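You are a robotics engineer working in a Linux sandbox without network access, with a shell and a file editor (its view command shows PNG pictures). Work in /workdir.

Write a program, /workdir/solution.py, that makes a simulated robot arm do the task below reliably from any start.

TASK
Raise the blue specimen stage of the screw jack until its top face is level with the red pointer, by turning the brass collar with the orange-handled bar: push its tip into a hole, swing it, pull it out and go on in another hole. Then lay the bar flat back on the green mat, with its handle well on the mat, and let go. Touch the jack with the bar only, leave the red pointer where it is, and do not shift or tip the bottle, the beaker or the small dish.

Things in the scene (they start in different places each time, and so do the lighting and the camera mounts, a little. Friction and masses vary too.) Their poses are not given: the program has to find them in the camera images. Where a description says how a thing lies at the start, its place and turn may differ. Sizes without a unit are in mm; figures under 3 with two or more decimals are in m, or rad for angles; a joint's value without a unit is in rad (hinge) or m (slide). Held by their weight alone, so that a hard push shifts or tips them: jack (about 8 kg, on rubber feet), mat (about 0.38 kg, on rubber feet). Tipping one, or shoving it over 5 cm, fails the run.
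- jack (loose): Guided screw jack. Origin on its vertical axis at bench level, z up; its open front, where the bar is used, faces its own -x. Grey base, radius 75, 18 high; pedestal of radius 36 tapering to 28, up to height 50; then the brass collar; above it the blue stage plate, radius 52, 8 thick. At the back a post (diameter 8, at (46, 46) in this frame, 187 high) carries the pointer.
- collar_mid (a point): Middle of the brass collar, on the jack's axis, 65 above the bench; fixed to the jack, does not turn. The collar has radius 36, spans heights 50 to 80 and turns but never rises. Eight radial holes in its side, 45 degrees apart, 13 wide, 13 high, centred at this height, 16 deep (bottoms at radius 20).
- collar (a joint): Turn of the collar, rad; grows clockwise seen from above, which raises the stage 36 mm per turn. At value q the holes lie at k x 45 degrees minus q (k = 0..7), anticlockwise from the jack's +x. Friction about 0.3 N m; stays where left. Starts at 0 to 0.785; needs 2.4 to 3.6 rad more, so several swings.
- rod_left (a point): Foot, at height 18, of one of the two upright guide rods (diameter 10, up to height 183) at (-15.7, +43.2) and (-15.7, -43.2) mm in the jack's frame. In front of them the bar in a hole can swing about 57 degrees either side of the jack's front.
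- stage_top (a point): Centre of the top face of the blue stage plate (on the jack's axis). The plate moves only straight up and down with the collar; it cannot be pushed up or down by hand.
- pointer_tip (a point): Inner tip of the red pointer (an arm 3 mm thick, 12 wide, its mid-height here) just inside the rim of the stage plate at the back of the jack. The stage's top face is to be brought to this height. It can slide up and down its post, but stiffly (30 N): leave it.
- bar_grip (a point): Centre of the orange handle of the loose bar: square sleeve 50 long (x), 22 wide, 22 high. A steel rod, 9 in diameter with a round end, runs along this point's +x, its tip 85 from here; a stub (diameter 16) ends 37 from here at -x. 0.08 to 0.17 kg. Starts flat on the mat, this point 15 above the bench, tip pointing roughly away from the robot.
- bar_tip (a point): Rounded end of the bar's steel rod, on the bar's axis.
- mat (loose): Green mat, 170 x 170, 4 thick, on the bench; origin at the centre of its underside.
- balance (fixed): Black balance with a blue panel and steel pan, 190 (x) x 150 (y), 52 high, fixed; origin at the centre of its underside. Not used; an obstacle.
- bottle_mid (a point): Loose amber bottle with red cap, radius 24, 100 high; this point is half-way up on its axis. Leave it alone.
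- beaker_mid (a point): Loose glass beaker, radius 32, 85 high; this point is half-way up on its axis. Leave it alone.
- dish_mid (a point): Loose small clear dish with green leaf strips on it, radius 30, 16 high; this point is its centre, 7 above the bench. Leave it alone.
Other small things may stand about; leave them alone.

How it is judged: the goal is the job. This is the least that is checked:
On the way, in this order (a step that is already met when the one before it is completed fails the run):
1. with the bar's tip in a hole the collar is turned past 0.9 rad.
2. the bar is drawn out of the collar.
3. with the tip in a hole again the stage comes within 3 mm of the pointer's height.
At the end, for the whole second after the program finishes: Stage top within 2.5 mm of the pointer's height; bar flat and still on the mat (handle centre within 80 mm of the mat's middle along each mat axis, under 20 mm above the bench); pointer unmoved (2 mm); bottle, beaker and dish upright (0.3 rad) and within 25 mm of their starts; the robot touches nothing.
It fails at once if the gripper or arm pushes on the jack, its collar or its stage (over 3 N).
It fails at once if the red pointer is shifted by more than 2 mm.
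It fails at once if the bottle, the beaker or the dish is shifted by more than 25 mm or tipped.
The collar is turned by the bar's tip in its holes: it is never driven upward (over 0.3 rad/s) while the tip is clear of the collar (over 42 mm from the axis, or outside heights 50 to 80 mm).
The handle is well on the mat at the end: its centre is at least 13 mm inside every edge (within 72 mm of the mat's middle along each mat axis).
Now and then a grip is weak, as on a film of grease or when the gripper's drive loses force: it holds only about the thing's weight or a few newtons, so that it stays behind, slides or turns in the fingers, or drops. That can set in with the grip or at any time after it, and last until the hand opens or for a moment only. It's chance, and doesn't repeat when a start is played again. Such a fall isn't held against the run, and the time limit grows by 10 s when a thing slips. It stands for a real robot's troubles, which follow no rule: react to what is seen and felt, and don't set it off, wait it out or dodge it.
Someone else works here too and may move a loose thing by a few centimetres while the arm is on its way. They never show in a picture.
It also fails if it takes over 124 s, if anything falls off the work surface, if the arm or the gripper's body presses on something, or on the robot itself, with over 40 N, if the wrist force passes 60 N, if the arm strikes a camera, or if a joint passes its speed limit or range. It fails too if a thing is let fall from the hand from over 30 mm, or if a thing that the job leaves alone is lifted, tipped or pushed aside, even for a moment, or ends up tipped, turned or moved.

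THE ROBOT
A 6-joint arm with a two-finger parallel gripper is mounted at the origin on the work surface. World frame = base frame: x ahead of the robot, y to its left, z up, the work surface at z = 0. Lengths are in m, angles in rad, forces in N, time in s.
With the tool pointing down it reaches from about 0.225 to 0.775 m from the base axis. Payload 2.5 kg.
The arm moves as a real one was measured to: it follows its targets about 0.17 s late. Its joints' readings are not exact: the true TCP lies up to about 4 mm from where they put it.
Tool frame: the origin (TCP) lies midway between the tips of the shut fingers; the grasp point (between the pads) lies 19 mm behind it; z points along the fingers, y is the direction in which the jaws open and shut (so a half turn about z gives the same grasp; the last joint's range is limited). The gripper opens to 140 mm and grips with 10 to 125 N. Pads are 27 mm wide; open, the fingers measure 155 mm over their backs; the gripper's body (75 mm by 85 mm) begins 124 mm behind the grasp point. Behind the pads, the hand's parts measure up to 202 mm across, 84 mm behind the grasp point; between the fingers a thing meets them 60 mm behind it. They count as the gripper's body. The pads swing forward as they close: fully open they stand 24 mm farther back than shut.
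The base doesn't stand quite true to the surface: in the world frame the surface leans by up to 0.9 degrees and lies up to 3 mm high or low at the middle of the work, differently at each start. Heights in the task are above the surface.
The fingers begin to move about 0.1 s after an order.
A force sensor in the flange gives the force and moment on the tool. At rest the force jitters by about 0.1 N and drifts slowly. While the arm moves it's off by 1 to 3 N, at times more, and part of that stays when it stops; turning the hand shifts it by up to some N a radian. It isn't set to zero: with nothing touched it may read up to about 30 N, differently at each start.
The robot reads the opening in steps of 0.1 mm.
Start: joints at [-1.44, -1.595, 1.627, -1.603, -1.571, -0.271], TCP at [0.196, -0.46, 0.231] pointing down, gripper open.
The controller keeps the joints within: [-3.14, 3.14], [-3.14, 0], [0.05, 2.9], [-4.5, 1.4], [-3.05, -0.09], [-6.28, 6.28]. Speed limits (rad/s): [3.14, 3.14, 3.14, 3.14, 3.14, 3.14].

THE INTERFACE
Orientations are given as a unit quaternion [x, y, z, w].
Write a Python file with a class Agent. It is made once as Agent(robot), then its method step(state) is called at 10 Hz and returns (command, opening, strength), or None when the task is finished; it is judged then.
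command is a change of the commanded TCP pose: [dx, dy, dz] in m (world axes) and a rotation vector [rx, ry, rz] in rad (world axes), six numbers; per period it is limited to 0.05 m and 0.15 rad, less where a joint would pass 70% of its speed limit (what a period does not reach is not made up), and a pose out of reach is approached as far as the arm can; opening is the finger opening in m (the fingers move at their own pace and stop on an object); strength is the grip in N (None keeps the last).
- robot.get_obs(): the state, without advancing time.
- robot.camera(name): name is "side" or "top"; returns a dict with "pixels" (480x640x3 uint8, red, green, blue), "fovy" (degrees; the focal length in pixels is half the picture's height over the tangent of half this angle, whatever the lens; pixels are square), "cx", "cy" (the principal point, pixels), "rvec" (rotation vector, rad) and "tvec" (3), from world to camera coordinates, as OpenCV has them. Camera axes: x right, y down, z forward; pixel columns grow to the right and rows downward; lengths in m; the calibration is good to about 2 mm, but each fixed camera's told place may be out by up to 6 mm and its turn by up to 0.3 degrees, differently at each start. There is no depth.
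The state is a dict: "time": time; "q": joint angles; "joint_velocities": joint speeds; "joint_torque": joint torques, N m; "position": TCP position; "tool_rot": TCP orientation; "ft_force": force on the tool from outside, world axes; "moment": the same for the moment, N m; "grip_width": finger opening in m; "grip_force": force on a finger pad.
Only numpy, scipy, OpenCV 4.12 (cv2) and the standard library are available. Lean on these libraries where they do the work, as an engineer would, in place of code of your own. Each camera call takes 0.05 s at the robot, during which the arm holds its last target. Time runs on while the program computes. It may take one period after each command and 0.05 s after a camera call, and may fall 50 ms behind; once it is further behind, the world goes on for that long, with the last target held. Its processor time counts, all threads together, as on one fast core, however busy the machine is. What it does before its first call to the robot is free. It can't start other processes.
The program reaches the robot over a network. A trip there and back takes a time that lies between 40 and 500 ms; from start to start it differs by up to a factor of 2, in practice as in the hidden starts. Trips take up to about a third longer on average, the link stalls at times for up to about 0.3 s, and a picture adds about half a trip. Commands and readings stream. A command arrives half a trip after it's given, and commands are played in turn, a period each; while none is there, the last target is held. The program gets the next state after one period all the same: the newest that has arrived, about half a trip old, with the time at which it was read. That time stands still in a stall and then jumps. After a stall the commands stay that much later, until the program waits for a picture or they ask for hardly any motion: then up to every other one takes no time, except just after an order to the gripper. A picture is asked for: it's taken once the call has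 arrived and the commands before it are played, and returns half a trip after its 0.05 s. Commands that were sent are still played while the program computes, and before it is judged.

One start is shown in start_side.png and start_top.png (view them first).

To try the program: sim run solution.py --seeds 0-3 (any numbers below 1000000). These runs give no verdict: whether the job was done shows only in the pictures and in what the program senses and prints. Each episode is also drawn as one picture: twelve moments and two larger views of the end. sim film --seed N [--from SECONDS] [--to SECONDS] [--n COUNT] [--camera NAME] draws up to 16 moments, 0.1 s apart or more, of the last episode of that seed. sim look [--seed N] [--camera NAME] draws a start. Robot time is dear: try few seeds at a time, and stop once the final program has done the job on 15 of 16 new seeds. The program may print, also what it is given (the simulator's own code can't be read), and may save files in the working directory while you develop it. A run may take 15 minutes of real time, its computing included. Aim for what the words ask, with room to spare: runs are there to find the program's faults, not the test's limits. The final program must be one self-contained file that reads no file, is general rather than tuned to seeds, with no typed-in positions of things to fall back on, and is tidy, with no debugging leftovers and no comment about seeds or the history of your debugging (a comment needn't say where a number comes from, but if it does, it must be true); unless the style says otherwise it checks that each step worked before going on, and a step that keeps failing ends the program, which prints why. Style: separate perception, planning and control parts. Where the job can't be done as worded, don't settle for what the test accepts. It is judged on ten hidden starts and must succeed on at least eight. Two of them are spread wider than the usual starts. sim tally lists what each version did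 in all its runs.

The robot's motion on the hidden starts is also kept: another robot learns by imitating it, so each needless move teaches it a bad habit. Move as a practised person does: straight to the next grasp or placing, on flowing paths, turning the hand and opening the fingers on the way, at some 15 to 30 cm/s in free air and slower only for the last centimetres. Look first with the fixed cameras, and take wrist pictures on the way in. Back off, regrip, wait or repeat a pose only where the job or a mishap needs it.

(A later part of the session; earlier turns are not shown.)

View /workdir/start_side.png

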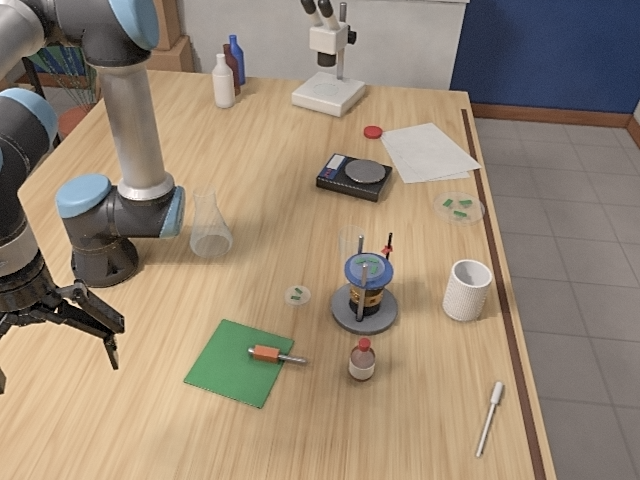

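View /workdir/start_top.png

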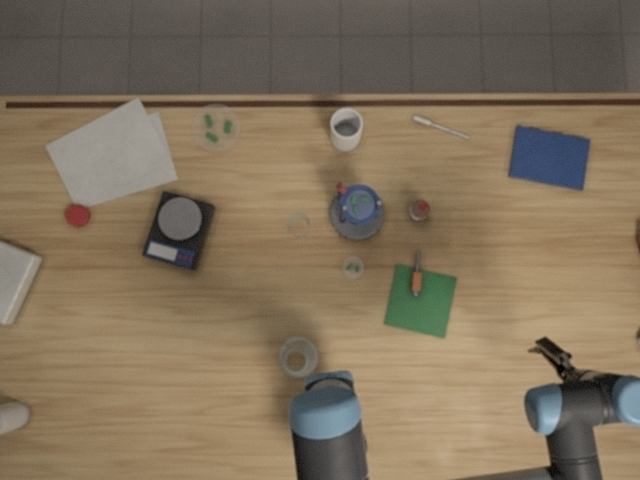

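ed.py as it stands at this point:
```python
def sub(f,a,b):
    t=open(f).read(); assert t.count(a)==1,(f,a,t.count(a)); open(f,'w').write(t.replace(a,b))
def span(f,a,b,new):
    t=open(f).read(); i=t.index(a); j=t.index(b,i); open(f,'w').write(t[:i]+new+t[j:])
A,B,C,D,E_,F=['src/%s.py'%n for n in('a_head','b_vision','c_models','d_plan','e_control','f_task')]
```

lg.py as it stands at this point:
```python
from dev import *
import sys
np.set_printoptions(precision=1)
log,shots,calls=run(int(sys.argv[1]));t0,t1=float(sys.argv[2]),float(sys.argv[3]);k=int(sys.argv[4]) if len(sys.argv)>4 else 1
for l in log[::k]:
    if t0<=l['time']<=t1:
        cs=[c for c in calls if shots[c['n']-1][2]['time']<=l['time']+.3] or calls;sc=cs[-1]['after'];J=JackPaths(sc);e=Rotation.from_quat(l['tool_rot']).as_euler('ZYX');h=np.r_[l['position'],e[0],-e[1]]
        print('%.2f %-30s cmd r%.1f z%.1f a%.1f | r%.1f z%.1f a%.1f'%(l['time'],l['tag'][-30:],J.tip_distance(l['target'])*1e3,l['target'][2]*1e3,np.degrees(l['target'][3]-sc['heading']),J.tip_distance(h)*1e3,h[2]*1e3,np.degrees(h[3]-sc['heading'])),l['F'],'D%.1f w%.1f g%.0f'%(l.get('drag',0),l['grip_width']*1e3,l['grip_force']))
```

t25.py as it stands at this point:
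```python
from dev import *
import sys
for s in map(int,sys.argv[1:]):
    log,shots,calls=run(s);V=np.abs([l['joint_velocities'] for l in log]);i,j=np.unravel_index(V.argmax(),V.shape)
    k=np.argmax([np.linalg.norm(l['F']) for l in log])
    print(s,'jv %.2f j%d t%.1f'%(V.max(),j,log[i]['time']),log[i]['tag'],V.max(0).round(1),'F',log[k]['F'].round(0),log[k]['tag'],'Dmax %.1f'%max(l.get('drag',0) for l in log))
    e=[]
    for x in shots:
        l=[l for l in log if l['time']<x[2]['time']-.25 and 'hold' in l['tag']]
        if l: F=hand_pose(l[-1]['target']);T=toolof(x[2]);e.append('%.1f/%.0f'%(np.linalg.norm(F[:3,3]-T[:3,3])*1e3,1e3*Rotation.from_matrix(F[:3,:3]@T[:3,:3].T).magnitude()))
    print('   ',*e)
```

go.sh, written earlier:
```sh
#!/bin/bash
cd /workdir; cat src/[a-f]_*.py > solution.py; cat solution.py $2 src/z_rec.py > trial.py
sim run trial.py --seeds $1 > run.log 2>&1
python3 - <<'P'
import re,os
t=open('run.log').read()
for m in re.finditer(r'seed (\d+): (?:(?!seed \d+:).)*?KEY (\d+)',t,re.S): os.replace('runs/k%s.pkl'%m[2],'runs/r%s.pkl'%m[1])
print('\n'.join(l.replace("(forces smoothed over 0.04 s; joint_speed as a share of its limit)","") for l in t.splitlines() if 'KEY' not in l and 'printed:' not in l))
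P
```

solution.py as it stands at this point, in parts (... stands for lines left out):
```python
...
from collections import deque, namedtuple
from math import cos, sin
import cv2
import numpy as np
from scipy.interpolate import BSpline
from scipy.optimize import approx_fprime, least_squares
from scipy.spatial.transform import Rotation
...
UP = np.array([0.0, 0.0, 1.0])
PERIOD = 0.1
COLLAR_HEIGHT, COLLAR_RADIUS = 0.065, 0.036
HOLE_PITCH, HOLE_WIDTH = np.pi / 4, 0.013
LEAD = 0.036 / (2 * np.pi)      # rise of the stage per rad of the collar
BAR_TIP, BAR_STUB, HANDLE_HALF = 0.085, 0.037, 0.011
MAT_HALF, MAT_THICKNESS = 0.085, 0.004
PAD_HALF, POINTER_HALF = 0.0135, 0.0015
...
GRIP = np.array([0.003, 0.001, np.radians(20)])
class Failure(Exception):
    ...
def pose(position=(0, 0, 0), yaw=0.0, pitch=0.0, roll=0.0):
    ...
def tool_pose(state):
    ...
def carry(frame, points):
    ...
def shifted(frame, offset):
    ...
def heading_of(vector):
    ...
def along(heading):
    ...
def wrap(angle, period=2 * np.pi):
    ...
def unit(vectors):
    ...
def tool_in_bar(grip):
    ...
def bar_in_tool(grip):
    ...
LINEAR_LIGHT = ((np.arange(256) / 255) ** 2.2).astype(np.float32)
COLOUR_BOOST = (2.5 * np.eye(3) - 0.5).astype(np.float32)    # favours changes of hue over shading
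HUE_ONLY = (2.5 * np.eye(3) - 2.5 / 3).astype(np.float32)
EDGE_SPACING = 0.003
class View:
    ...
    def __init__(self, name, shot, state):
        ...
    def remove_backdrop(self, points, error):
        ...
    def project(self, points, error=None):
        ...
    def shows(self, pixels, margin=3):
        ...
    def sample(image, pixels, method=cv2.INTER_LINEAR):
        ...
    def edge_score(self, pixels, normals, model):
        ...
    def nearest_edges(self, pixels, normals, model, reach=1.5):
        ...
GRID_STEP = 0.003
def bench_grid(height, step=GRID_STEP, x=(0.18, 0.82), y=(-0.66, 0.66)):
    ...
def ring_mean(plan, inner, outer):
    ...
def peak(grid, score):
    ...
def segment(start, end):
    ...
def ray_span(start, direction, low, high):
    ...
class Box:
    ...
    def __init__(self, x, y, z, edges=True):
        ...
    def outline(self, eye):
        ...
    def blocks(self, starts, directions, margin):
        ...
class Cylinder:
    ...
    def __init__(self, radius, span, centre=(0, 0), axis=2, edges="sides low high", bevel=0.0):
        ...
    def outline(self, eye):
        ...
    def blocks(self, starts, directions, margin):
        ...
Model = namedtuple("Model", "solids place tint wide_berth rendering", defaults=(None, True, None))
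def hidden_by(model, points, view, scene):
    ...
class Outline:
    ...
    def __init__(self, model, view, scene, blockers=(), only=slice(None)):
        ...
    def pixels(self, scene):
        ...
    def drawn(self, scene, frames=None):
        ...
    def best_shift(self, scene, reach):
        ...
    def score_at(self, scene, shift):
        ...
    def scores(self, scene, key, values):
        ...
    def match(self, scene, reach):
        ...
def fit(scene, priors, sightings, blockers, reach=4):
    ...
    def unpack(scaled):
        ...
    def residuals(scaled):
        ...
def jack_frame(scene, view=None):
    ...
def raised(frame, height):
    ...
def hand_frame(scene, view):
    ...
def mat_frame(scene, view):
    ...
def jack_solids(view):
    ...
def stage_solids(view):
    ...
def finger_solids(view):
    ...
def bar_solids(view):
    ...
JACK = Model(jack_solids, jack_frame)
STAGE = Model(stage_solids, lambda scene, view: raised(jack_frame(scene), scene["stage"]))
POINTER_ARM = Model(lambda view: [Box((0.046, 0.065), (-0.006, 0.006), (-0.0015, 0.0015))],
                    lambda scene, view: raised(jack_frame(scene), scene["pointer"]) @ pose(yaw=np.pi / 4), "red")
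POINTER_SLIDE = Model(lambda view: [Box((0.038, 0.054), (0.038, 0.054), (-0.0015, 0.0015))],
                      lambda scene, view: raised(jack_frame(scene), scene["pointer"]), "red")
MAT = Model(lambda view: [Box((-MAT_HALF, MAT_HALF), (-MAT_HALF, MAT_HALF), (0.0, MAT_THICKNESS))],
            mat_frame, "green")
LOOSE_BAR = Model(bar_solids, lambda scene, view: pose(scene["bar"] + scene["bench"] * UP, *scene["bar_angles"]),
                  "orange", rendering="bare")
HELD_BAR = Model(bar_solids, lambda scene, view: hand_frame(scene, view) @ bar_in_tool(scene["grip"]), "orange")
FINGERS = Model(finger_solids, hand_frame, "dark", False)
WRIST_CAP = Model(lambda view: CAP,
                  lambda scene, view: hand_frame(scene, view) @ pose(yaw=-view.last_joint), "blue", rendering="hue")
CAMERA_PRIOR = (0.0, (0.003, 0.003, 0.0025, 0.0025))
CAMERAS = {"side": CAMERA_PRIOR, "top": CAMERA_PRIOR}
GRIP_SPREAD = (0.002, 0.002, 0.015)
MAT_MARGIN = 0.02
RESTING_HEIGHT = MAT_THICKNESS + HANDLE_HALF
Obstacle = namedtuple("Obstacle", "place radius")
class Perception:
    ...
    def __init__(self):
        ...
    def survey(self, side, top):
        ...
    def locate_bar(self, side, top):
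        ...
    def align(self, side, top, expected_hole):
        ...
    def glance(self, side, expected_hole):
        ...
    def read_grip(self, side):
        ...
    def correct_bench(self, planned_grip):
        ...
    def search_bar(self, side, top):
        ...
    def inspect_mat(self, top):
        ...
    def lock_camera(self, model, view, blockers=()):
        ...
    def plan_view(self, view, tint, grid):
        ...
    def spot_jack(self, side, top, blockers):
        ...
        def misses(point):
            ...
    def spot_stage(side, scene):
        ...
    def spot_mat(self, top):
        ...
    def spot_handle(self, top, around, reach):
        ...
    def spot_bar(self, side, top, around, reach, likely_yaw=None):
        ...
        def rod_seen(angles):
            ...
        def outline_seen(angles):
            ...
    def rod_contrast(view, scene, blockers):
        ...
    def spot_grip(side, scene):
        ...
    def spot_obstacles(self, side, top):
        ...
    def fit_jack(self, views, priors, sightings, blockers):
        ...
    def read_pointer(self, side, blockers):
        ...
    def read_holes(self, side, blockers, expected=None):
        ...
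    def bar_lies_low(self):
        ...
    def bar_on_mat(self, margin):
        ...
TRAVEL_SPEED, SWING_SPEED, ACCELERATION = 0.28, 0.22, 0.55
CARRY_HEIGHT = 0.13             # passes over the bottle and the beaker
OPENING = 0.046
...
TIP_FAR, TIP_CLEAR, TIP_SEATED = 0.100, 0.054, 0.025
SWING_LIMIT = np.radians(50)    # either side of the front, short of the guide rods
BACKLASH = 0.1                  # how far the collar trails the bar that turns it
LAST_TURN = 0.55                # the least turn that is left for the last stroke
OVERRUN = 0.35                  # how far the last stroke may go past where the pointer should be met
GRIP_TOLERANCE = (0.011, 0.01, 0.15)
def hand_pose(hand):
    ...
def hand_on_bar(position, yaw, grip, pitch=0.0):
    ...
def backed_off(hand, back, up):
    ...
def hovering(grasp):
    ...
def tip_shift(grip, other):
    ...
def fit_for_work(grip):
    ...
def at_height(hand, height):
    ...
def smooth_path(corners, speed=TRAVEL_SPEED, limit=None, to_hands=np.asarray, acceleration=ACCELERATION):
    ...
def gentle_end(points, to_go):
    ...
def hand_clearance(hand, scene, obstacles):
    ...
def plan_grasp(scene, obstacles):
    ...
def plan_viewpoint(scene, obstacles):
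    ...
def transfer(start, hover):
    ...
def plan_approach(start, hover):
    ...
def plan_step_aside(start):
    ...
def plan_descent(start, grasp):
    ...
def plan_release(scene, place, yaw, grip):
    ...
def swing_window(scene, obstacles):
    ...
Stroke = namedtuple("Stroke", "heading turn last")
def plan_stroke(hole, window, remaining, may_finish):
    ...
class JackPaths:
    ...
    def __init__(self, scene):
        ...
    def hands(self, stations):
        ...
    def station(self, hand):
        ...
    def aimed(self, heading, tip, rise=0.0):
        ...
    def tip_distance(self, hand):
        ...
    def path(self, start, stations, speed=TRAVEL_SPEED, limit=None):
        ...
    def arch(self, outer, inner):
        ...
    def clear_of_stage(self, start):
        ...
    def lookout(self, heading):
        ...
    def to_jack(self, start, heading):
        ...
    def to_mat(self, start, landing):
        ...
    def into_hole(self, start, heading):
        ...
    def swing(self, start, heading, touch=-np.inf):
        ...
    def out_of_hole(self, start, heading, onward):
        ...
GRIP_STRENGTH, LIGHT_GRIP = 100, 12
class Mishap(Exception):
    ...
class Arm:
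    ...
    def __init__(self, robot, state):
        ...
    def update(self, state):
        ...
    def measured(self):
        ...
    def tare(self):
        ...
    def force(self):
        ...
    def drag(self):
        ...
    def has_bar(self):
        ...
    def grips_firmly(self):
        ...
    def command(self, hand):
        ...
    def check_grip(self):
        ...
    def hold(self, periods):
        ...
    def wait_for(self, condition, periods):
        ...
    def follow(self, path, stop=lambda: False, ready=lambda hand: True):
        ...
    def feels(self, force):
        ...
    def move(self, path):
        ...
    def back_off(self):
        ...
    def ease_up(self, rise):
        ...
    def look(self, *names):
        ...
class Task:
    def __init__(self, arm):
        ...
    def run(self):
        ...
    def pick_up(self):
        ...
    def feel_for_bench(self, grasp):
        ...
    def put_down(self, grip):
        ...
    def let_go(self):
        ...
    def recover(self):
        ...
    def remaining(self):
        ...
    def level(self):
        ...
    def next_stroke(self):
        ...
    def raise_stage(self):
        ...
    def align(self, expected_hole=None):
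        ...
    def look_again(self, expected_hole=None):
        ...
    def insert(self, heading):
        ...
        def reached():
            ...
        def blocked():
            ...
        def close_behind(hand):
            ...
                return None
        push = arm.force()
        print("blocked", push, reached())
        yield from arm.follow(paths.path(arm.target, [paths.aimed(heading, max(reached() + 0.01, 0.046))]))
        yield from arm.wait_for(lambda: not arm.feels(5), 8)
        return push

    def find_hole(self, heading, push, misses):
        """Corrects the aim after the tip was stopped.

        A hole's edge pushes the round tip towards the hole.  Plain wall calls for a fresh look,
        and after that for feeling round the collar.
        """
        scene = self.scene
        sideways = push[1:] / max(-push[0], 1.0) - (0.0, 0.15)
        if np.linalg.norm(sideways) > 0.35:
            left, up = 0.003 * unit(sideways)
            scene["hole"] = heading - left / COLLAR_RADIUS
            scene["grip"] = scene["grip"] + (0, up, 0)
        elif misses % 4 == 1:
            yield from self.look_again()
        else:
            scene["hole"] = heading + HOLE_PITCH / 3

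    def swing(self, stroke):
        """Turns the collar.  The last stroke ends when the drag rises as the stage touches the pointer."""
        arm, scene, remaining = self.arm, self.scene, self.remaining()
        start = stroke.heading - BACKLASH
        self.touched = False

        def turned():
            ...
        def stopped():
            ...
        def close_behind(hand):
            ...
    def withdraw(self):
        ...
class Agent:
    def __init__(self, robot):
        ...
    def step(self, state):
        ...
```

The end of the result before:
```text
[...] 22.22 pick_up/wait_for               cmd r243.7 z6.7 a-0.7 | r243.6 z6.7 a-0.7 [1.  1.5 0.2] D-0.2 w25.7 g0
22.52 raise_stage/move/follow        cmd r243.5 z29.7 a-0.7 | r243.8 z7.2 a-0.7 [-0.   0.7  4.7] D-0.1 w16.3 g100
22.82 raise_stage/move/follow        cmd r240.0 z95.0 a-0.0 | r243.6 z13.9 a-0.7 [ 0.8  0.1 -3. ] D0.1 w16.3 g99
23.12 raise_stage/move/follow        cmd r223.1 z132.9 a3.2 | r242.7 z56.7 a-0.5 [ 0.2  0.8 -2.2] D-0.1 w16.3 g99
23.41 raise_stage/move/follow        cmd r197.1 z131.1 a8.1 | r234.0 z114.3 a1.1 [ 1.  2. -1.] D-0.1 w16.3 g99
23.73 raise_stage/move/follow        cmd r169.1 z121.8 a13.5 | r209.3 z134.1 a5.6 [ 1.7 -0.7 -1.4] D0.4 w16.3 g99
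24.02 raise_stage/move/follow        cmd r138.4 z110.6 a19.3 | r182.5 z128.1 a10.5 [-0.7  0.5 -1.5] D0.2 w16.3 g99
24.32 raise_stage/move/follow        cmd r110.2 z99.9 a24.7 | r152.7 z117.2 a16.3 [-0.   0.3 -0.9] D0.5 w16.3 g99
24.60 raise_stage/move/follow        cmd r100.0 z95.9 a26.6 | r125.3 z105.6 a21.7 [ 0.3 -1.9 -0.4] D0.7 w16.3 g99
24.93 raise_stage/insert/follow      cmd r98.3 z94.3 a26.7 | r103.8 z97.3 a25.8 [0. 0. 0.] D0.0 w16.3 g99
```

```bash
cd /workdir && python3 -c "
import cv2
im=cv2.imread('pics/part_1_12.png');cv2.imwrite('z.png',cv2.resize(im[150:290,210:350],None,fx=8,fy=8,interpolation=cv2.INTER_CUBIC))"
```

View /workdir/z.png

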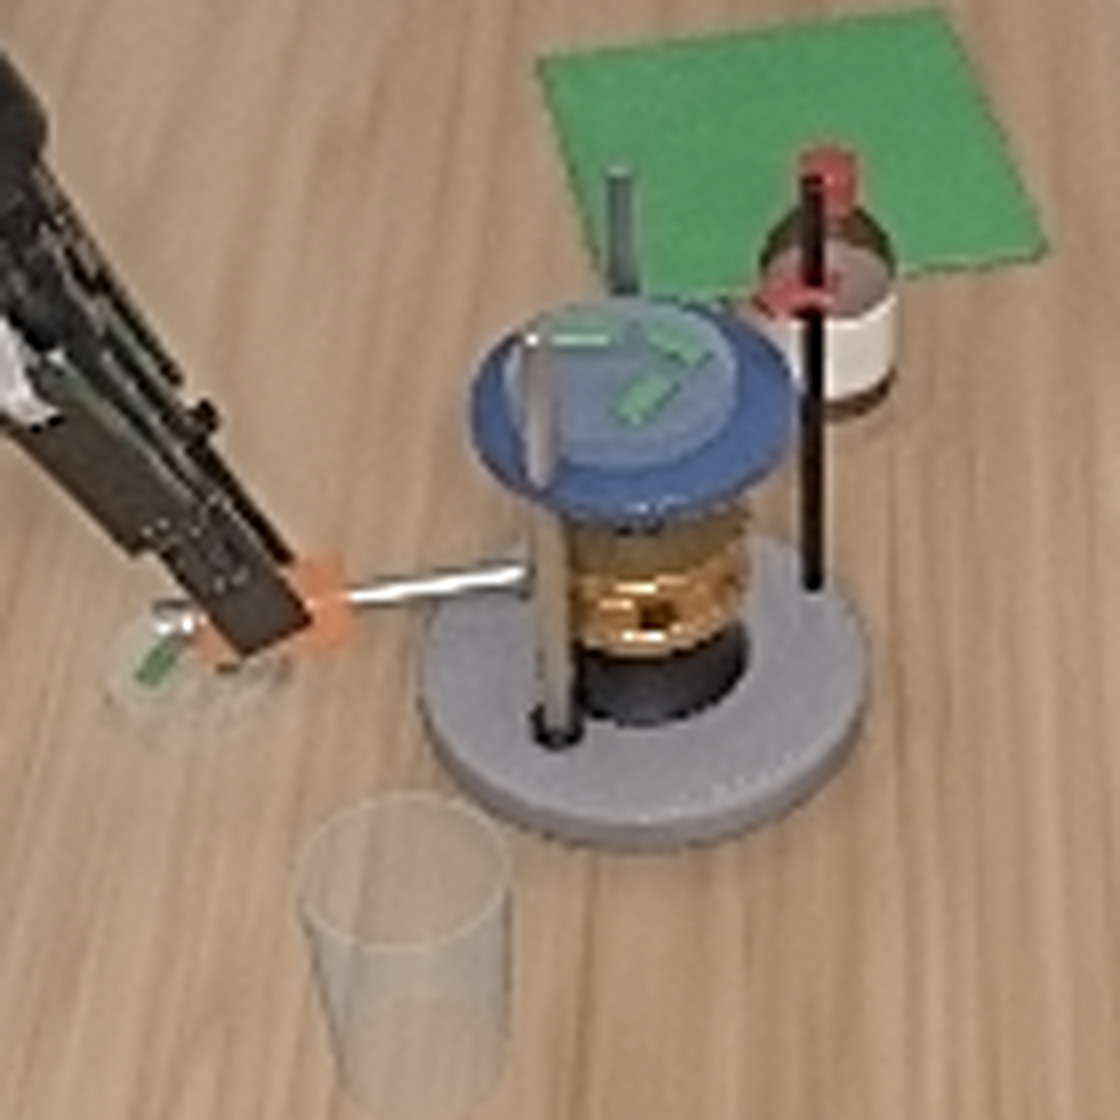

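```bash
cd /workdir && python3 - <<'E'
from ed import *
span(F,'    def find_hole','    def swing','''    def find_hole(self, heading, push, misses):
        """Corrects the aim after the tip was stopped.

        A hole's edge pushes the round tip towards the hole.  On plain wall the tip is tried higher
        and lower, then aimed afresh, and then tried further round the collar.
        """
        scene = self.scene
        sideways = push[1:] / max(-push[0], 1.0) - (0.0, 0.2)
        if np.linalg.norm(sideways) > 0.4:
            left, up = 0.003 * unit(sideways)
        elif misses % 5 == 3:
            return (yield from self.look_again())
        else:
            left, up = {1: (0, 0.0045), 2: (0, -0.009), 4: (0.008, 0), 0: (-0.016, 0)}[misses % 5]
        scene["hole"] = heading - left / COLLAR_RADIUS
        scene["grip"] = scene["grip"] + (0, up, 0)

''')
E
cat > probe.py <<'E'

def _probe(self):
    arm=self.arm
    yield from arm.move(JackPaths(self.scene).to_jack(arm.target, self.next_stroke().heading))
    yield from self.align()
    P=JackPaths(self.scene);h=self.next_stroke().heading
    yield from arm.move(P.path(arm.target,[P.aimed(h,.075),P.aimed(h,.06)]))
    yield from arm.look("top","side")
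    for m in range(1,5):
        h=self.next_stroke().heading
        push=yield from self.insert(h)
        if push is None: break
        yield from self.find_hole(h,push,m)
    else: raise Failure('no')
    t=arm.target.copy();L=np.r_[along(t[3]+np.pi/2),0,0];U=np.r_[UP,0,0]
    def scan(a,b): yield from arm.follow(smooth_path([a,b],.007))
    yield from arm.hold(3)
    for a,b in((0*U,.0055*U),(.0055*U,-.0055*U),(-.0055*U,0*U),(0*U,.004*L),(.004*L,-.004*L),(-.004*L,0*L)): yield from scan(t+a,t+b)
    raise Failure('probed')
Task.raise_stage=_probe
E
./go.sh 15-21 probe.py
```

```text
seed 15: ran (24.27 s, 1.36 s of it while the program computed)
  peaks : {'wrist_N': 11.6, 'joint_speed': 0.43}
    locate True bench -0.0016 [ 0.0077  0.0053 -0.    ] [ 0.0108  0.     -0.    ]
    align True [0.0009 0.0053 0.3695] [0.6267 0.0355 0.0585] [0.93 1.   0.76] rem 2.65 [0.1454 0.1466] hole 0.00 1.89 ['bottle']
    Stopped: probed
seed 16: ran (23.74 s, 0.59 s of it while the program computed)
  peaks : {'wrist_N': 32.52, 'joint_speed': 0.28}
    locate True bench 0.0079 [0.0043 0.0095 0.    ] [ 0.0145 -0.     -0.    ]
    align True [0.0035 0.003  0.3213] [0.6549 0.0289 0.0674] [0.85 0.8  0.75] rem 2.43 [0.145  0.1452] hole 0.00 1.74 ['bottle', 'beaker']
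    blocked [-9.1599  0.2527  4.0006] 0.035644012790176025
    Stopped: probed
seed 17: ran (32.64 s, 1.33 s of it while the program computed)
  peaks : {'wrist_N': 12.95, 'joint_speed': 0.26}
    locate True bench 0.0001 [0.0076 0.0125 0.    ] [-0.0043 -0.      0.    ]
    8.2 s: the grip has gone weak
    search_bar True [ 0.5178 -0.309   0.0131] [-0.6851  0.      0.    ] [ 0.0026 -0.022 ]
    locate True bench -0.0002 [0.0038 0.0018 0.0019] [-0.0029 -0.      0.    ]
    align True [0.0022 0.0021 0.4136] [ 0.659  -0.001   0.0664] [0.83 0.84 0.76] rem 3.00 [0.1465 0.1463] hole -0.01 1.45 ['bottle', 'beaker']
    Stopped: probed
seed 18: stopped at 11.92 s: the arm or the gripper's body pressed on something with over 40 N (gripper body on erlenmeyer_flask_near1_c15) (11.92 s, 0.33 s of it while the program computed)
  peaks : {'wrist_N': 37.75, 'joint_speed': 0.69}
    locate True bench 0.0052 [-0.0054  0.0044  0.    ] [ 0.0797 -0.     -0.    ]
seed 19: ran (23.24 s, 0.82 s of it while the program computed)
  peaks : {'wrist_N': 9.08, 'joint_speed': 0.47}
    locate True bench 0.0038 [-0.0045  0.0053  0.    ] [-0.0016 -0.     -0.    ]
    align True [-0.0003  0.0066  0.3503] [0.5193 0.1521 0.063 ] [0.94 0.82 0.81] rem 3.04 [0.1466 0.1468] hole -0.01 1.73 ['bottle', 'beaker']
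    Stopped: probed
seed 20: ran (46.15 s, 1.43 s of it while the program computed)
  peaks : {'wrist_N': 9.42, 'joint_speed': 0.69}
    locate True bench 0.0031 [-0.0012  0.0001  0.    ] [-0.0303 -0.      0.    ]
    9.3 s: the grip has gone weak
    search_bar False [0.5327 0.378  0.015 ] [-0.608 -0.     0.   ] [ 0.0213 -0.0292]
    search_bar True [0.5297 0.378  0.015 ] [-0.5937  0.      0.    ] [ 0.019  -0.0286]
    locate True bench 0.0028 [ 0.0004 -0.001   0.    ] [-0.0195 -0.      0.    ]
    20.0 s: the grip has gone weak
    search_bar False [0.5386 0.3987 0.0004] [1.6734 0.     0.    ] [ 0.0274 -0.0095]
    search_bar True [0.5273 0.3774 0.0131] [-0.6161  0.      0.    ] [ 0.0177 -0.0305]
    locate True bench 0.0012 [ 0.0011 -0.0012  0.0019] [-0.0051 -0.      0.    ]
    align True [0.005  0.0035 0.3501] [0.5178 0.0541 0.066 ] [0.88 0.46 0.8 ] rem 2.68 [0.1454 0.1464] hole -0.01 1.81 ['bottle', 'beaker']
    Stopped: probed
seed 21: ran (21.32 s, 0.53 s of it while the program computed)
  peaks : {'wrist_N': 11.75, 'joint_speed': 0.31}
    locate True bench 0.0083 [0.0012 0.0079 0.    ] [ 0.0482 -0.     -0.    ]
    align True [0.0031 0.0023 0.4195] [ 0.5263 -0.0525  0.064 ] [0.9  0.75 0.75] rem 2.84 [0.1478 0.1486] hole 0.00 1.95 ['bottle']
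    Stopped: probed
seed 15 drawn, picture: /workdir/pics/film_41_15.png
seed 16 drawn, picture: /workdir/pics/film_41_16.png
seed 17 drawn, picture: /workdir/pics/film_41_17.png
seed 18 drawn, picture: /workdir/pics/film_41_18.png
seed 19 drawn, picture: /workdir/pics/film_41_19.png
seed 20 drawn, picture: /workdir/pics/film_41_20.png
seed 21 drawn, picture: /workdir/pics/film_41_21.png
7 run
```

View /workdir/pics/film_41_18.png

```bash
cd /workdir && ls runs; python3 lg.py 20 7.5 23 2 | cut -c1-140; python3 lg.py 17 7 12 1 | cut -c1-140;python3 t25.py 20 17
```

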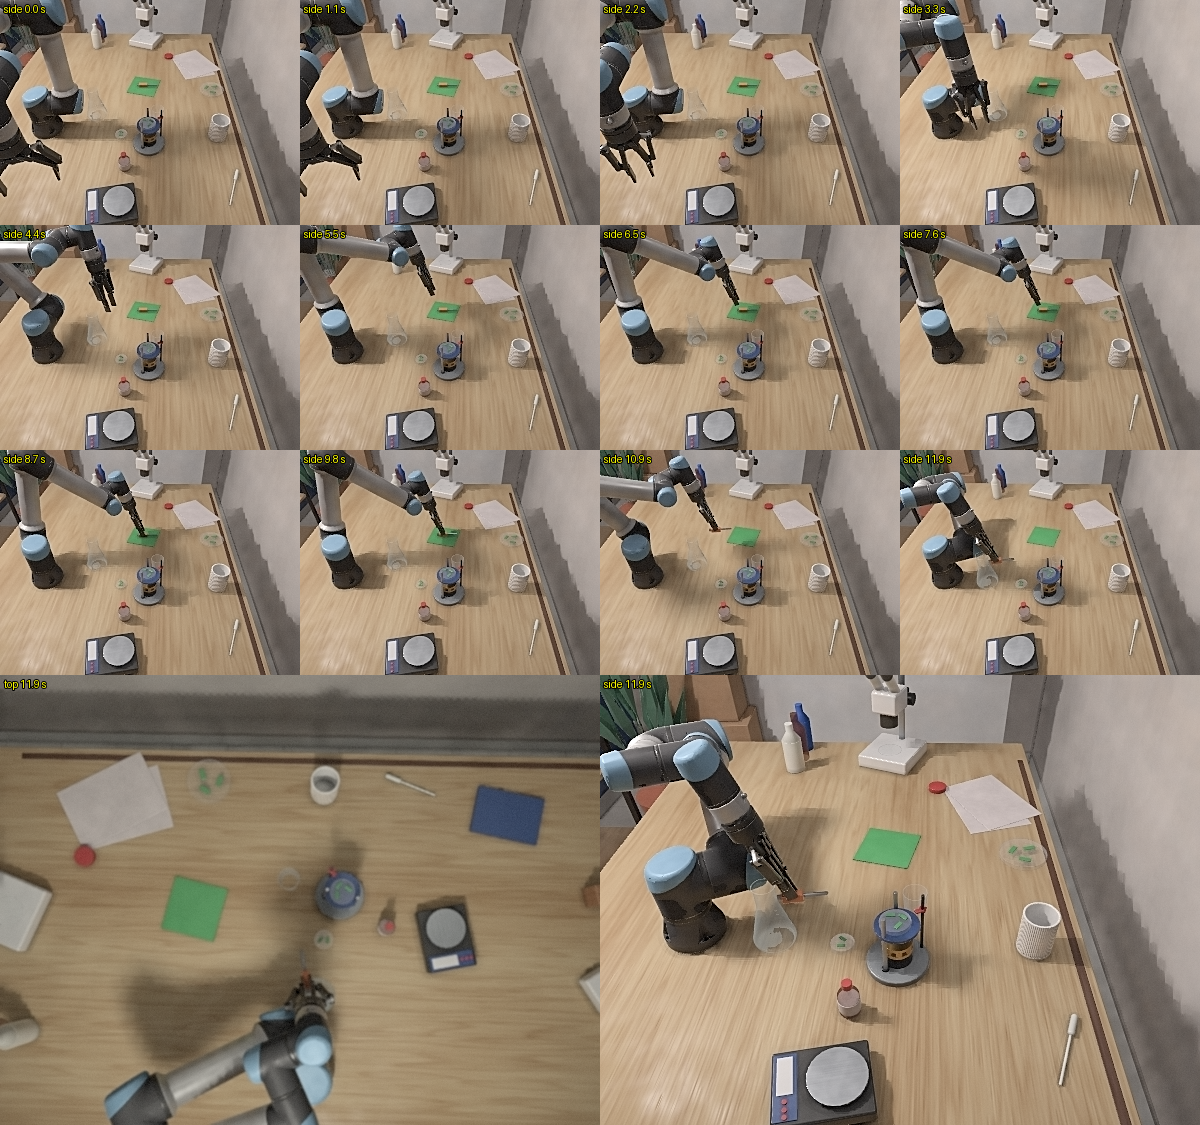

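```text
r0.pkl
r1.pkl
r10.pkl
r11.pkl
r12.pkl
r13.pkl
r14.pkl
r15.pkl
r16.pkl
r17.pkl
r19.pkl
r2.pkl
r20.pkl
r21.pkl
r3.pkl
r4.pkl
r5.pkl
r6.pkl
r7.pkl
r8.pkl
r9.pkl
7.67 pick_up/follow                 cmd r246.9 z26.9 a-35.9 | r251.6 z46.2 a-35.9 [ 0.4  0.8 -0.7] D0.1 w46.0 g0
7.87 pick_up/follow                 cmd r246.1 z23.3 a-35.9 | r249.1 z36.6 a-35.9 [ 0.1  1.2 -0.6] D-0.0 w46.0 g0
8.07 pick_up/follow                 cmd r245.6 z21.0 a-35.9 | r247.5 z29.7 a-35.9 [-0.3  0.7 -0. ] D0.1 w46.0 g0
8.28 pick_up/follow                 cmd r245.3 z19.4 a-35.9 | r246.5 z25.0 a-35.9 [-0.5  0.   0.2] D0.1 w46.0 g0
8.47 pick_up/hold                   cmd r245.2 z19.1 a-35.9 | r245.8 z22.0 a-35.9 [ 0.   0.3 -0.2] D0.0 w46.0 g0
8.66 pick_up/hold                   cmd r245.2 z19.1 a-35.9 | r245.5 z20.2 a-35.9 [ 0.1  0.5 -0.4] D-0.0 w46.0 g0
8.88 pick_up/wait_for               cmd r245.2 z19.1 a-35.9 | r245.2 z19.2 a-35.9 [ 0.   0.2 -0.1] D-0.1 w32.0 g0
9.06 _probe/move/follow             cmd r245.2 z29.6 a-35.9 | r245.4 z19.8 a-36.0 [-0.8 -1.   5.3] D0.3 w15.1 g101
9.28 recover/look/hold              cmd r245.0 z42.6 a-35.8 | r245.3 z19.4 a-35.9 [-0.3  0.4  0.1] D-0.3 w21.4 g8
9.47 recover/look/hold              cmd r245.0 z42.6 a-35.8 | r245.1 z24.2 a-35.9 [0. 0. 0.] D0.0 w21.4 g5
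10.05 recover/move/follow            cmd r245.1 z45.3 a-35.8 | r245.0 z42.6 a-35.8 [0. 0. 0.] D0.0 w0.0 g0
11.03 recover/move/follow            cmd r244.9 z66.7 a-35.6 | r245.0 z42.6 a-35.8 [ 0.4  0.5 -0. ] D0.0 w46.0 g0
11.22 recover/move/follow            cmd r236.7 z108.1 a-34.2 | r245.0 z44.5 a-35.8 [ 0.4  0.3 -0.6] D-0.0 w46.0 g0
11.41 recover/move/follow            cmd r210.9 z152.2 a-30.3 | r245.0 z57.7 a-35.7 [ 1.6 -0.4 -0.8] D-0.0 w46.0 g0
11.63 recover/move/follow            cmd r174.4 z183.1 a-24.8 | r239.2 z95.9 a-34.6 [ 0.7  1.4 -1.1] D-0.1 w46.0 g0
11.82 recover/move/follow            cmd r134.1 z203.3 a-18.8 | r220.3 z136.9 a-31.6 [-1.5  2.6  0.3] D-0.1 w46.0 g0
12.03 recover/move/follow            cmd r94.2 z216.2 a-12.4 | r187.7 z172.2 a-26.9 [-0.1 -0.9 -0.1] D-0.0 w46.0 g0
12.22 recover/move/follow            cmd r58.3 z224.1 a-6.0 | r149.6 z195.7 a-21.2 [-0.1 -0.1 -0.8] D0.0 w46.0 g0
12.43 recover/move/follow            cmd r31.6 z228.4 a0.4 | r109.3 z211.5 a-15.0 [ 0.4 -0.7 -0.2] D0.0 w46.0 g0
12.62 recover/move/follow            cmd r22.3 z229.8 a5.4 | r71.1 z221.3 a-8.7 [-0.1 -1.1 -0.2] D0.1 w46.0 g0
12.82 recover/move/follow            cmd r22.7 z230.0 a7.9 | r39.8 z226.9 a-2.2 [-0.1 -2.4 -1.1] D0.2 w46.0 g0
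13.03 recover/look/hold              cmd r23.0 z230.0 a8.3 | r23.9 z229.3 a3.4 [-0.2 -2.6 -0.2] D0.3 w46.0 g0
13.22 pick_up/move/follow            cmd r23.1 z229.9 a8.0 | r21.9 z230.0 a6.9 [0. 0. 0.] D0.0 w46.0 g0
14.18 pick_up/move/follow            cmd r25.8 z229.1 a5.8 | r23.0 z230.0 a8.3 [-0.   0.  -0.1] D0.1 w46.0 g0
14.39 pick_up/move/follow            cmd r41.3 z227.3 a1.5 | r23.0 z229.9 a8.1 [ 0.1 -1.   0.3] D0.2 w46.0 g0
14.59 pick_up/move/follow            cmd r74.5 z225.1 a-3.9 | r24.1 z229.4 a6.7 [-0.2 -2.2 -0.8] D0.2 w46.0 g0
14.80 pick_up/move/follow            cmd r115.6 z222.7 a-9.4 | r33.7 z228.0 a3.1 [-0.9 -2.4 -2. ] D0.2 w46.0 g0
14.98 pick_up/move/follow            cmd r160.6 z220.1 a-14.9 | r57.4 z226.2 a-1.5 [-0.5 -0.8 -1.2] D0.1 w46.0 g0
15.21 pick_up/move/follow            cmd r207.7 z217.0 a-20.4 | r100.4 z223.8 a-7.6 [ 0.   0.1 -0.1] D-0.1 w46.0 g0
15.41 pick_up/move/follow            cmd r246.5 z209.1 a-24.9 | r144.5 z221.4 a-13.1 [1.3 2.2 1.1] D-0.0 w46.0 g0
15.58 pick_up/move/follow            cmd r265.6 z168.0 a-27.6 | r185.3 z219.0 a-17.9 [ 0.3 -0.1 -0.3] D-0.1 w46.0 g0
15.80 pick_up/move/follow            cmd r267.6 z117.0 a-28.5 | r231.8 z212.9 a-23.2 [-0.1  2.1  0.4] D-0.2 w46.0 g0
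16.01 pick_up/move/follow            cmd r265.3 z84.8 a-28.6 | r258.7 z183.7 a-26.5 [-0.4  2.7 -0.4] D-0.3 w46.0 g0
16.20 pick_up/move/follow            cmd r264.2 z74.1 a-28.6 | r266.7 z137.2 a-28.0 [-0.4  3.7 -1.5] D-0.3 w46.0 g0
16.40 pick_up/look/hold              cmd r264.2 z74.1 a-28.6 | r266.2 z97.7 a-28.5 [ 0.7  1.5 -0.3] D-0.1 w46.0 g0
17.47 pick_up/follow                 cmd r262.1 z72.2 a-31.0 | r264.2 z74.1 a-28.6 [-0.3  0.6 -0.8] D-0.1 w46.0 g0
17.70 pick_up/follow                 cmd r256.2 z63.1 a-35.9 | r264.1 z74.1 a-28.6 [-0.3  0.4 -0.6] D0.0 w46.0 g0
17.88 pick_up/follow                 cmd r250.9 z47.6 a-36.2 | r263.2 z73.3 a-29.7 [-0.2  0.2 -0.4] D0.1 w46.0 g0
18.08 pick_up/follow                 cmd r248.1 z36.6 a-36.2 | r258.9 z67.4 a-33.8 [-0.5 -0.6  0.7] D0.0 w46.0 g0
18.29 pick_up/follow                 cmd r246.4 z29.5 a-36.2 | r253.1 z54.1 a-35.9 [ 0.4  0.7 -0.3] D-0.0 w46.0 g0
18.51 pick_up/follow                 cmd r245.4 z24.8 a-36.2 | r249.2 z40.6 a-36.2 [-0.3  0.5  0.2] D-0.1 w46.0 g0
18.69 pick_up/follow                 cmd r244.7 z21.8 a-36.2 | r247.2 z32.7 a-36.2 [0.1 0.5 0.1] D0.0 w46.0 g0
18.90 pick_up/follow                 cmd r244.3 z19.9 a-36.2 | r245.8 z26.7 a-36.2 [-0.1  1.6 -0.6] D0.0 w46.0 g0
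19.10 pick_up/follow                 cmd r244.1 z18.8 a-36.2 | r245.0 z23.1 a-36.2 [-0.3  1.5  0.7] D0.1 w46.0 g0
19.29 pick_up/hold                   cmd r244.1 z18.8 a-36.2 | r244.5 z20.7 a-36.2 [-0.7  1.4  0.1] D0.0 w46.0 g0
19.48 pick_up/wait_for               cmd r244.1 z18.8 a-36.2 | r244.2 z19.4 a-36.2 [-0.7  1.  -0.1] D0.1 w46.0 g0
19.70 _probe/move/follow             cmd r244.1 z21.5 a-36.2 | r244.3 z19.5 a-36.3 [-1.   0.5  5.5] D0.3 w15.1 g101
19.89 _probe/move/follow             cmd r243.9 z42.2 a-36.1 | r244.3 z19.5 a-36.3 [-1.   0.4  5.7] D0.4 w15.1 g101
20.10 recover/look/hold              cmd r243.9 z42.2 a-36.1 | r244.0 z19.8 a-36.2 [-1.1  0.9 -1. ] D-0.0 w21.1 g12
20.69 recover/look/hold              cmd r243.9 z42.2 a-36.1 | r243.9 z42.1 a-36.1 [ 0.3 -1.1  0.4] D0.1 w0.0 g0
21.70 recover/move/follow            cmd r244.2 z52.9 a-36.1 | r243.9 z42.2 a-36.1 [-0.  -0.1 -0.3] D-0.0 w46.0 g0
21.90 recover/move/follow            cmd r241.7 z84.8 a-35.5 | r243.9 z42.3 a-36.1 [-0.3 -0.1 -0.2] D0.1 w46.0 g0
22.11 recover/move/follow            cmd r225.0 z131.3 a-32.8 | r244.0 z48.7 a-36.1 [-0.   0.6 -0.2] D0.0 w46.0 g0
22.31 recover/move/follow            cmd r193.1 z168.9 a-27.9 | r242.7 z71.8 a-35.7 [-0.1  1.9 -2.1] D0.1 w46.0 g0
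22.51 recover/move/follow            cmd r154.3 z194.1 a-22.1 | r232.2 z112.6 a-33.9 [-0.8 -0.   0.7] D-0.1 w46.0 g0
22.71 recover/move/follow            cmd r114.1 z210.4 a-15.8 | r206.0 z154.2 a-29.9 [-1.1  0.8 -1. ] D-0.1 w46.0 g0
22.91 recover/move/follow            cmd r75.9 z220.6 a-9.3 | r169.6 z184.4 a-24.5 [-0.4  0.3  0.5] D0.0 w46.0 g0
7.01 pick_up/hold                   cmd r243.7 z16.1 a-34.5 | r243.3 z20.2 a-34.5 [ 0.3  0.6 -1.3] D-0.1 w46.0 g0
7.09 pick_up/hold                   cmd r243.7 z16.1 a-34.5 | r243.4 z19.1 a-34.5 [ 0.5  0.5 -0.7] D-0.2 w46.0 g0
7.18 pick_up/wait_for               cmd r243.7 z16.1 a-34.5 | r243.5 z18.1 a-34.5 [ 0.6  0.5 -0.1] D-0.1 w46.0 g0
7.30 pick_up/wait_for               cmd r243.7 z16.1 a-34.5 | r243.6 z17.1 a-34.5 [-0.  1. -1.] D-0.1 w46.0 g0
7.39 pick_up/wait_for               cmd r243.7 z16.1 a-34.5 | r243.7 z16.6 a-34.5 [ 0.4  1.1 -0.5] D0.0 w46.0 g0
7.47 pick_up/wait_for               cmd r243.7 z16.1 a-34.5 | r243.7 z16.3 a-34.5 [ 0.5  0.6 -0.9] D-0.1 w36.1 g0
7.59 _probe/move/follow             cmd r243.7 z18.8 a-34.5 | r243.9 z16.8 a-34.5 [-1.2  0.7  5.5] D-0.1 w15.5 g99
7.70 _probe/move/follow             cmd r243.7 z26.7 a-34.5 | r243.9 z16.8 a-34.5 [-1.8  0.5  5.9] D-0.1 w15.5 g99
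7.78 _probe/move/follow             cmd r243.5 z40.0 a-34.4 | r243.9 z16.8 a-34.5 [-1.5  0.5  6.1] D-0.1 w15.5 g99
7.91 _probe/move/follow             cmd r243.0 z58.4 a-34.1 | r243.9 z16.8 a-34.5 [-1.6  0.3  6.1] D-0.1 w15.5 g99
8.01 _probe/move/follow             cmd r241.5 z81.8 a-33.5 | r243.9 z16.8 a-34.5 [-1.5  0.2  6.1] D-0.1 w15.5 g99
8.11 _probe/move/follow             cmd r238.8 z102.9 a-32.3 | r243.8 z16.8 a-34.5 [-0.2  0.2 -0.9] D0.0 w19.0 g47
8.19 recover/look/hold              cmd r238.8 z102.9 a-32.3 | r243.7 z17.2 a-34.5 [ 0.4  0.4 -1.4] D-0.2 w21.2 g12
8.29 recover/look/hold              cmd r238.8 z102.9 a-32.3 | r243.6 z21.2 a-34.5 [ 0.2  0.4 -3. ] D-0.1 w14.6 g104
8.38 recover/put_down/move/follow   cmd r239.1 z100.5 a-32.3 | r243.6 z28.9 a-34.4 [0. 0. 0.] D0.0 w14.6 g104
9.08 recover/put_down/move/follow   cmd r239.8 z93.1 a-32.3 | r238.8 z102.5 a-32.3 [ 1.   0.8 -0.3] D0.0 w14.6 g104
9.18 recover/put_down/move/follow   cmd r241.0 z81.0 a-32.3 | r238.8 z102.6 a-32.3 [ 1.1  0.3 -0.7] D-0.0 w14.6 g104
9.28 recover/put_down/move/follow   cmd r242.1 z69.5 a-32.3 | r238.8 z102.7 a-32.3 [ 0.1  0.6 -0.4] D-0.0 w14.6 g104
9.38 recover/put_down/move/follow   cmd r243.0 z60.1 a-32.3 | r238.8 z102.6 a-32.3 [ 0.7  0.4 -0.2] D0.0 w14.6 g104
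9.47 recover/put_down/follow        cmd r243.6 z52.5 a-32.3 | r238.9 z101.4 a-32.3 [0.2 0.5 0.8] D0.1 w14.6 g104
9.54 recover/put_down/follow        cmd r244.1 z46.3 a-32.3 | r239.2 z98.3 a-32.3 [-0.2  0.2  1.2] D0.2 w14.6 g104
9.68 recover/put_down/follow        cmd r244.2 z41.3 a-32.3 | r240.4 z86.5 a-32.2 [ 0.3 -0.8  0.1] D-0.1 w14.6 g104
9.78 recover/put_down/follow        cmd r244.0 z37.3 a-32.3 | r241.4 z75.8 a-32.2 [0.9 0.3 0.2] D0.1 w14.6 g104
9.86 recover/put_down/follow        cmd r243.9 z34.0 a-32.3 | r242.0 z69.1 a-32.2 [0.5 0.  0.1] D0.0 w15.8 g87
9.98 recover/put_down/follow        cmd r243.8 z31.3 a-32.3 | r242.9 z58.8 a-32.2 [0.3 0.4 0.8] D0.1 w15.8 g87
10.06 recover/put_down/follow        cmd r243.7 z29.1 a-32.3 | r243.3 z53.5 a-32.2 [0.1 0.3 0.2] D0.1 w15.8 g87
10.18 recover/put_down/follow        cmd r243.7 z27.4 a-32.3 | r243.7 z46.1 a-32.2 [-0.4 -0.2  0.3] D0.1 w15.8 g87
10.28 recover/put_down/follow        cmd r243.7 z26.0 a-32.3 | r243.7 z41.9 a-32.2 [0.1 0.8 0.2] D0.1 w15.8 g87
10.38 recover/put_down/follow        cmd r243.6 z24.8 a-32.3 | r243.6 z37.7 a-32.2 [ 0.5 -0.1  0.4] D0.1 w15.8 g87
10.47 recover/put_down/follow        cmd r243.6 z23.9 a-32.3 | r243.5 z34.9 a-32.2 [0.7 0.2 0. ] D-0.0 w15.8 g87
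10.56 recover/put_down/follow        cmd r243.6 z23.1 a-32.3 | r243.5 z32.7 a-32.2 [ 1.2  0.2 -0. ] D-0.1 w15.8 g87
10.67 recover/put_down/follow        cmd r243.6 z22.6 a-32.3 | r243.4 z30.4 a-32.2 [0.4 0.2 0. ] D0.1 w15.8 g87
10.78 recover/put_down/hold          cmd r243.6 z22.6 a-32.3 | r243.4 z28.6 a-32.2 [0.7 1.  0.3] D0.0 w15.8 g87
10.88 recover/put_down/let_go/hold   cmd r243.6 z22.6 a-32.3 | r243.3 z27.2 a-32.2 [ 0.6 -0.4  0.3] D-0.1 w15.8 g87
10.97 recover/put_down/let_go/hold   cmd r243.6 z22.6 a-32.3 | r243.3 z26.2 a-32.2 [0.3 0.3 0.2] D-0.0 w15.8 g87
11.08 recover/put_down/let_go/hold   cmd r243.6 z22.6 a-32.3 | r243.3 z25.2 a-32.2 [0.5 0.8 0.4] D0.1 w15.8 g87
11.17 recover/put_down/let_go/follow cmd r243.4 z24.6 a-32.3 | r243.3 z24.7 a-32.2 [0.3 1.  0. ] D0.0 w15.8 g87
11.28 recover/put_down/let_go/follow cmd r242.8 z30.5 a-32.3 | r243.3 z24.3 a-32.2 [0.4 0.3 0.3] D0.0 w15.8 g87
11.38 recover/put_down/let_go/follow cmd r241.7 z39.9 a-32.3 | r243.3 z24.4 a-32.2 [0.5 0.1 2. ] D0.0 w36.1 g0
11.47 recover/put_down/let_go/follow cmd r240.0 z52.4 a-32.3 | r243.4 z24.5 a-32.2 [0.5 0.2 1.8] D-0.1 w46.0 g0
11.58 recover/put_down/let_go/follow cmd r238.3 z64.0 a-32.3 | r243.3 z24.6 a-32.2 [0.8 0.2 1.5] D0.0 w46.0 g0
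11.67 recover/put_down/let_go/follow cmd r237.2 z71.8 a-32.3 | r243.2 z25.6 a-32.2 [ 0.4 -0.6  0.8] D-0.0 w46.0 g0
11.78 recover/put_down/let_go/follow cmd r236.6 z76.2 a-32.3 | r242.8 z29.6 a-32.2 [ 1.2 -0.1  1.5] D-0.1 w46.0 g0
11.88 recover/put_down/let_go/follow cmd r236.4 z77.6 a-32.3 | r242.0 z36.8 a-32.2 [1.2 0.7 1.2] D-0.0 w46.0 g0
11.95 recover/look/hold              cmd r236.4 z77.6 a-32.3 | r241.0 z44.3 a-32.2 [0.9 1.1 0.8] D-0.0 w46.0 g0
20 jv 2.14 j5 t33.3 _probe/move/follow [1.8 1.  0.7 0.8 0.7 2.1] F [-2.  3.  9.] _probe/scan/follow Dmax 0.6
    0.0/0 0.0/0 0.6/0 0.0/0 0.3/0 0.0/0 0.0/0 0.1/1 0.0/0 0.2/0 0.0/0 0.3/0 0.0/0 0.0/0 0.5/2 0.0/0 0.2/0 0.0/0 2.4/5 2.3/5 0.5/0 0.0/0
17 jv 0.81 j5 t18.9 _probe/move/follow [0.5 0.4 0.4 0.8 0.3 0.8] F [  3.  -1. -13.] _probe/scan/follow Dmax 2.5
    0.0/0 0.0/0 0.1/0 0.0/0 1.9/2 1.8/2 1.9/2 0.0/0 0.0/0 0.2/1 0.2/0 0.3/1 0.2/1
```

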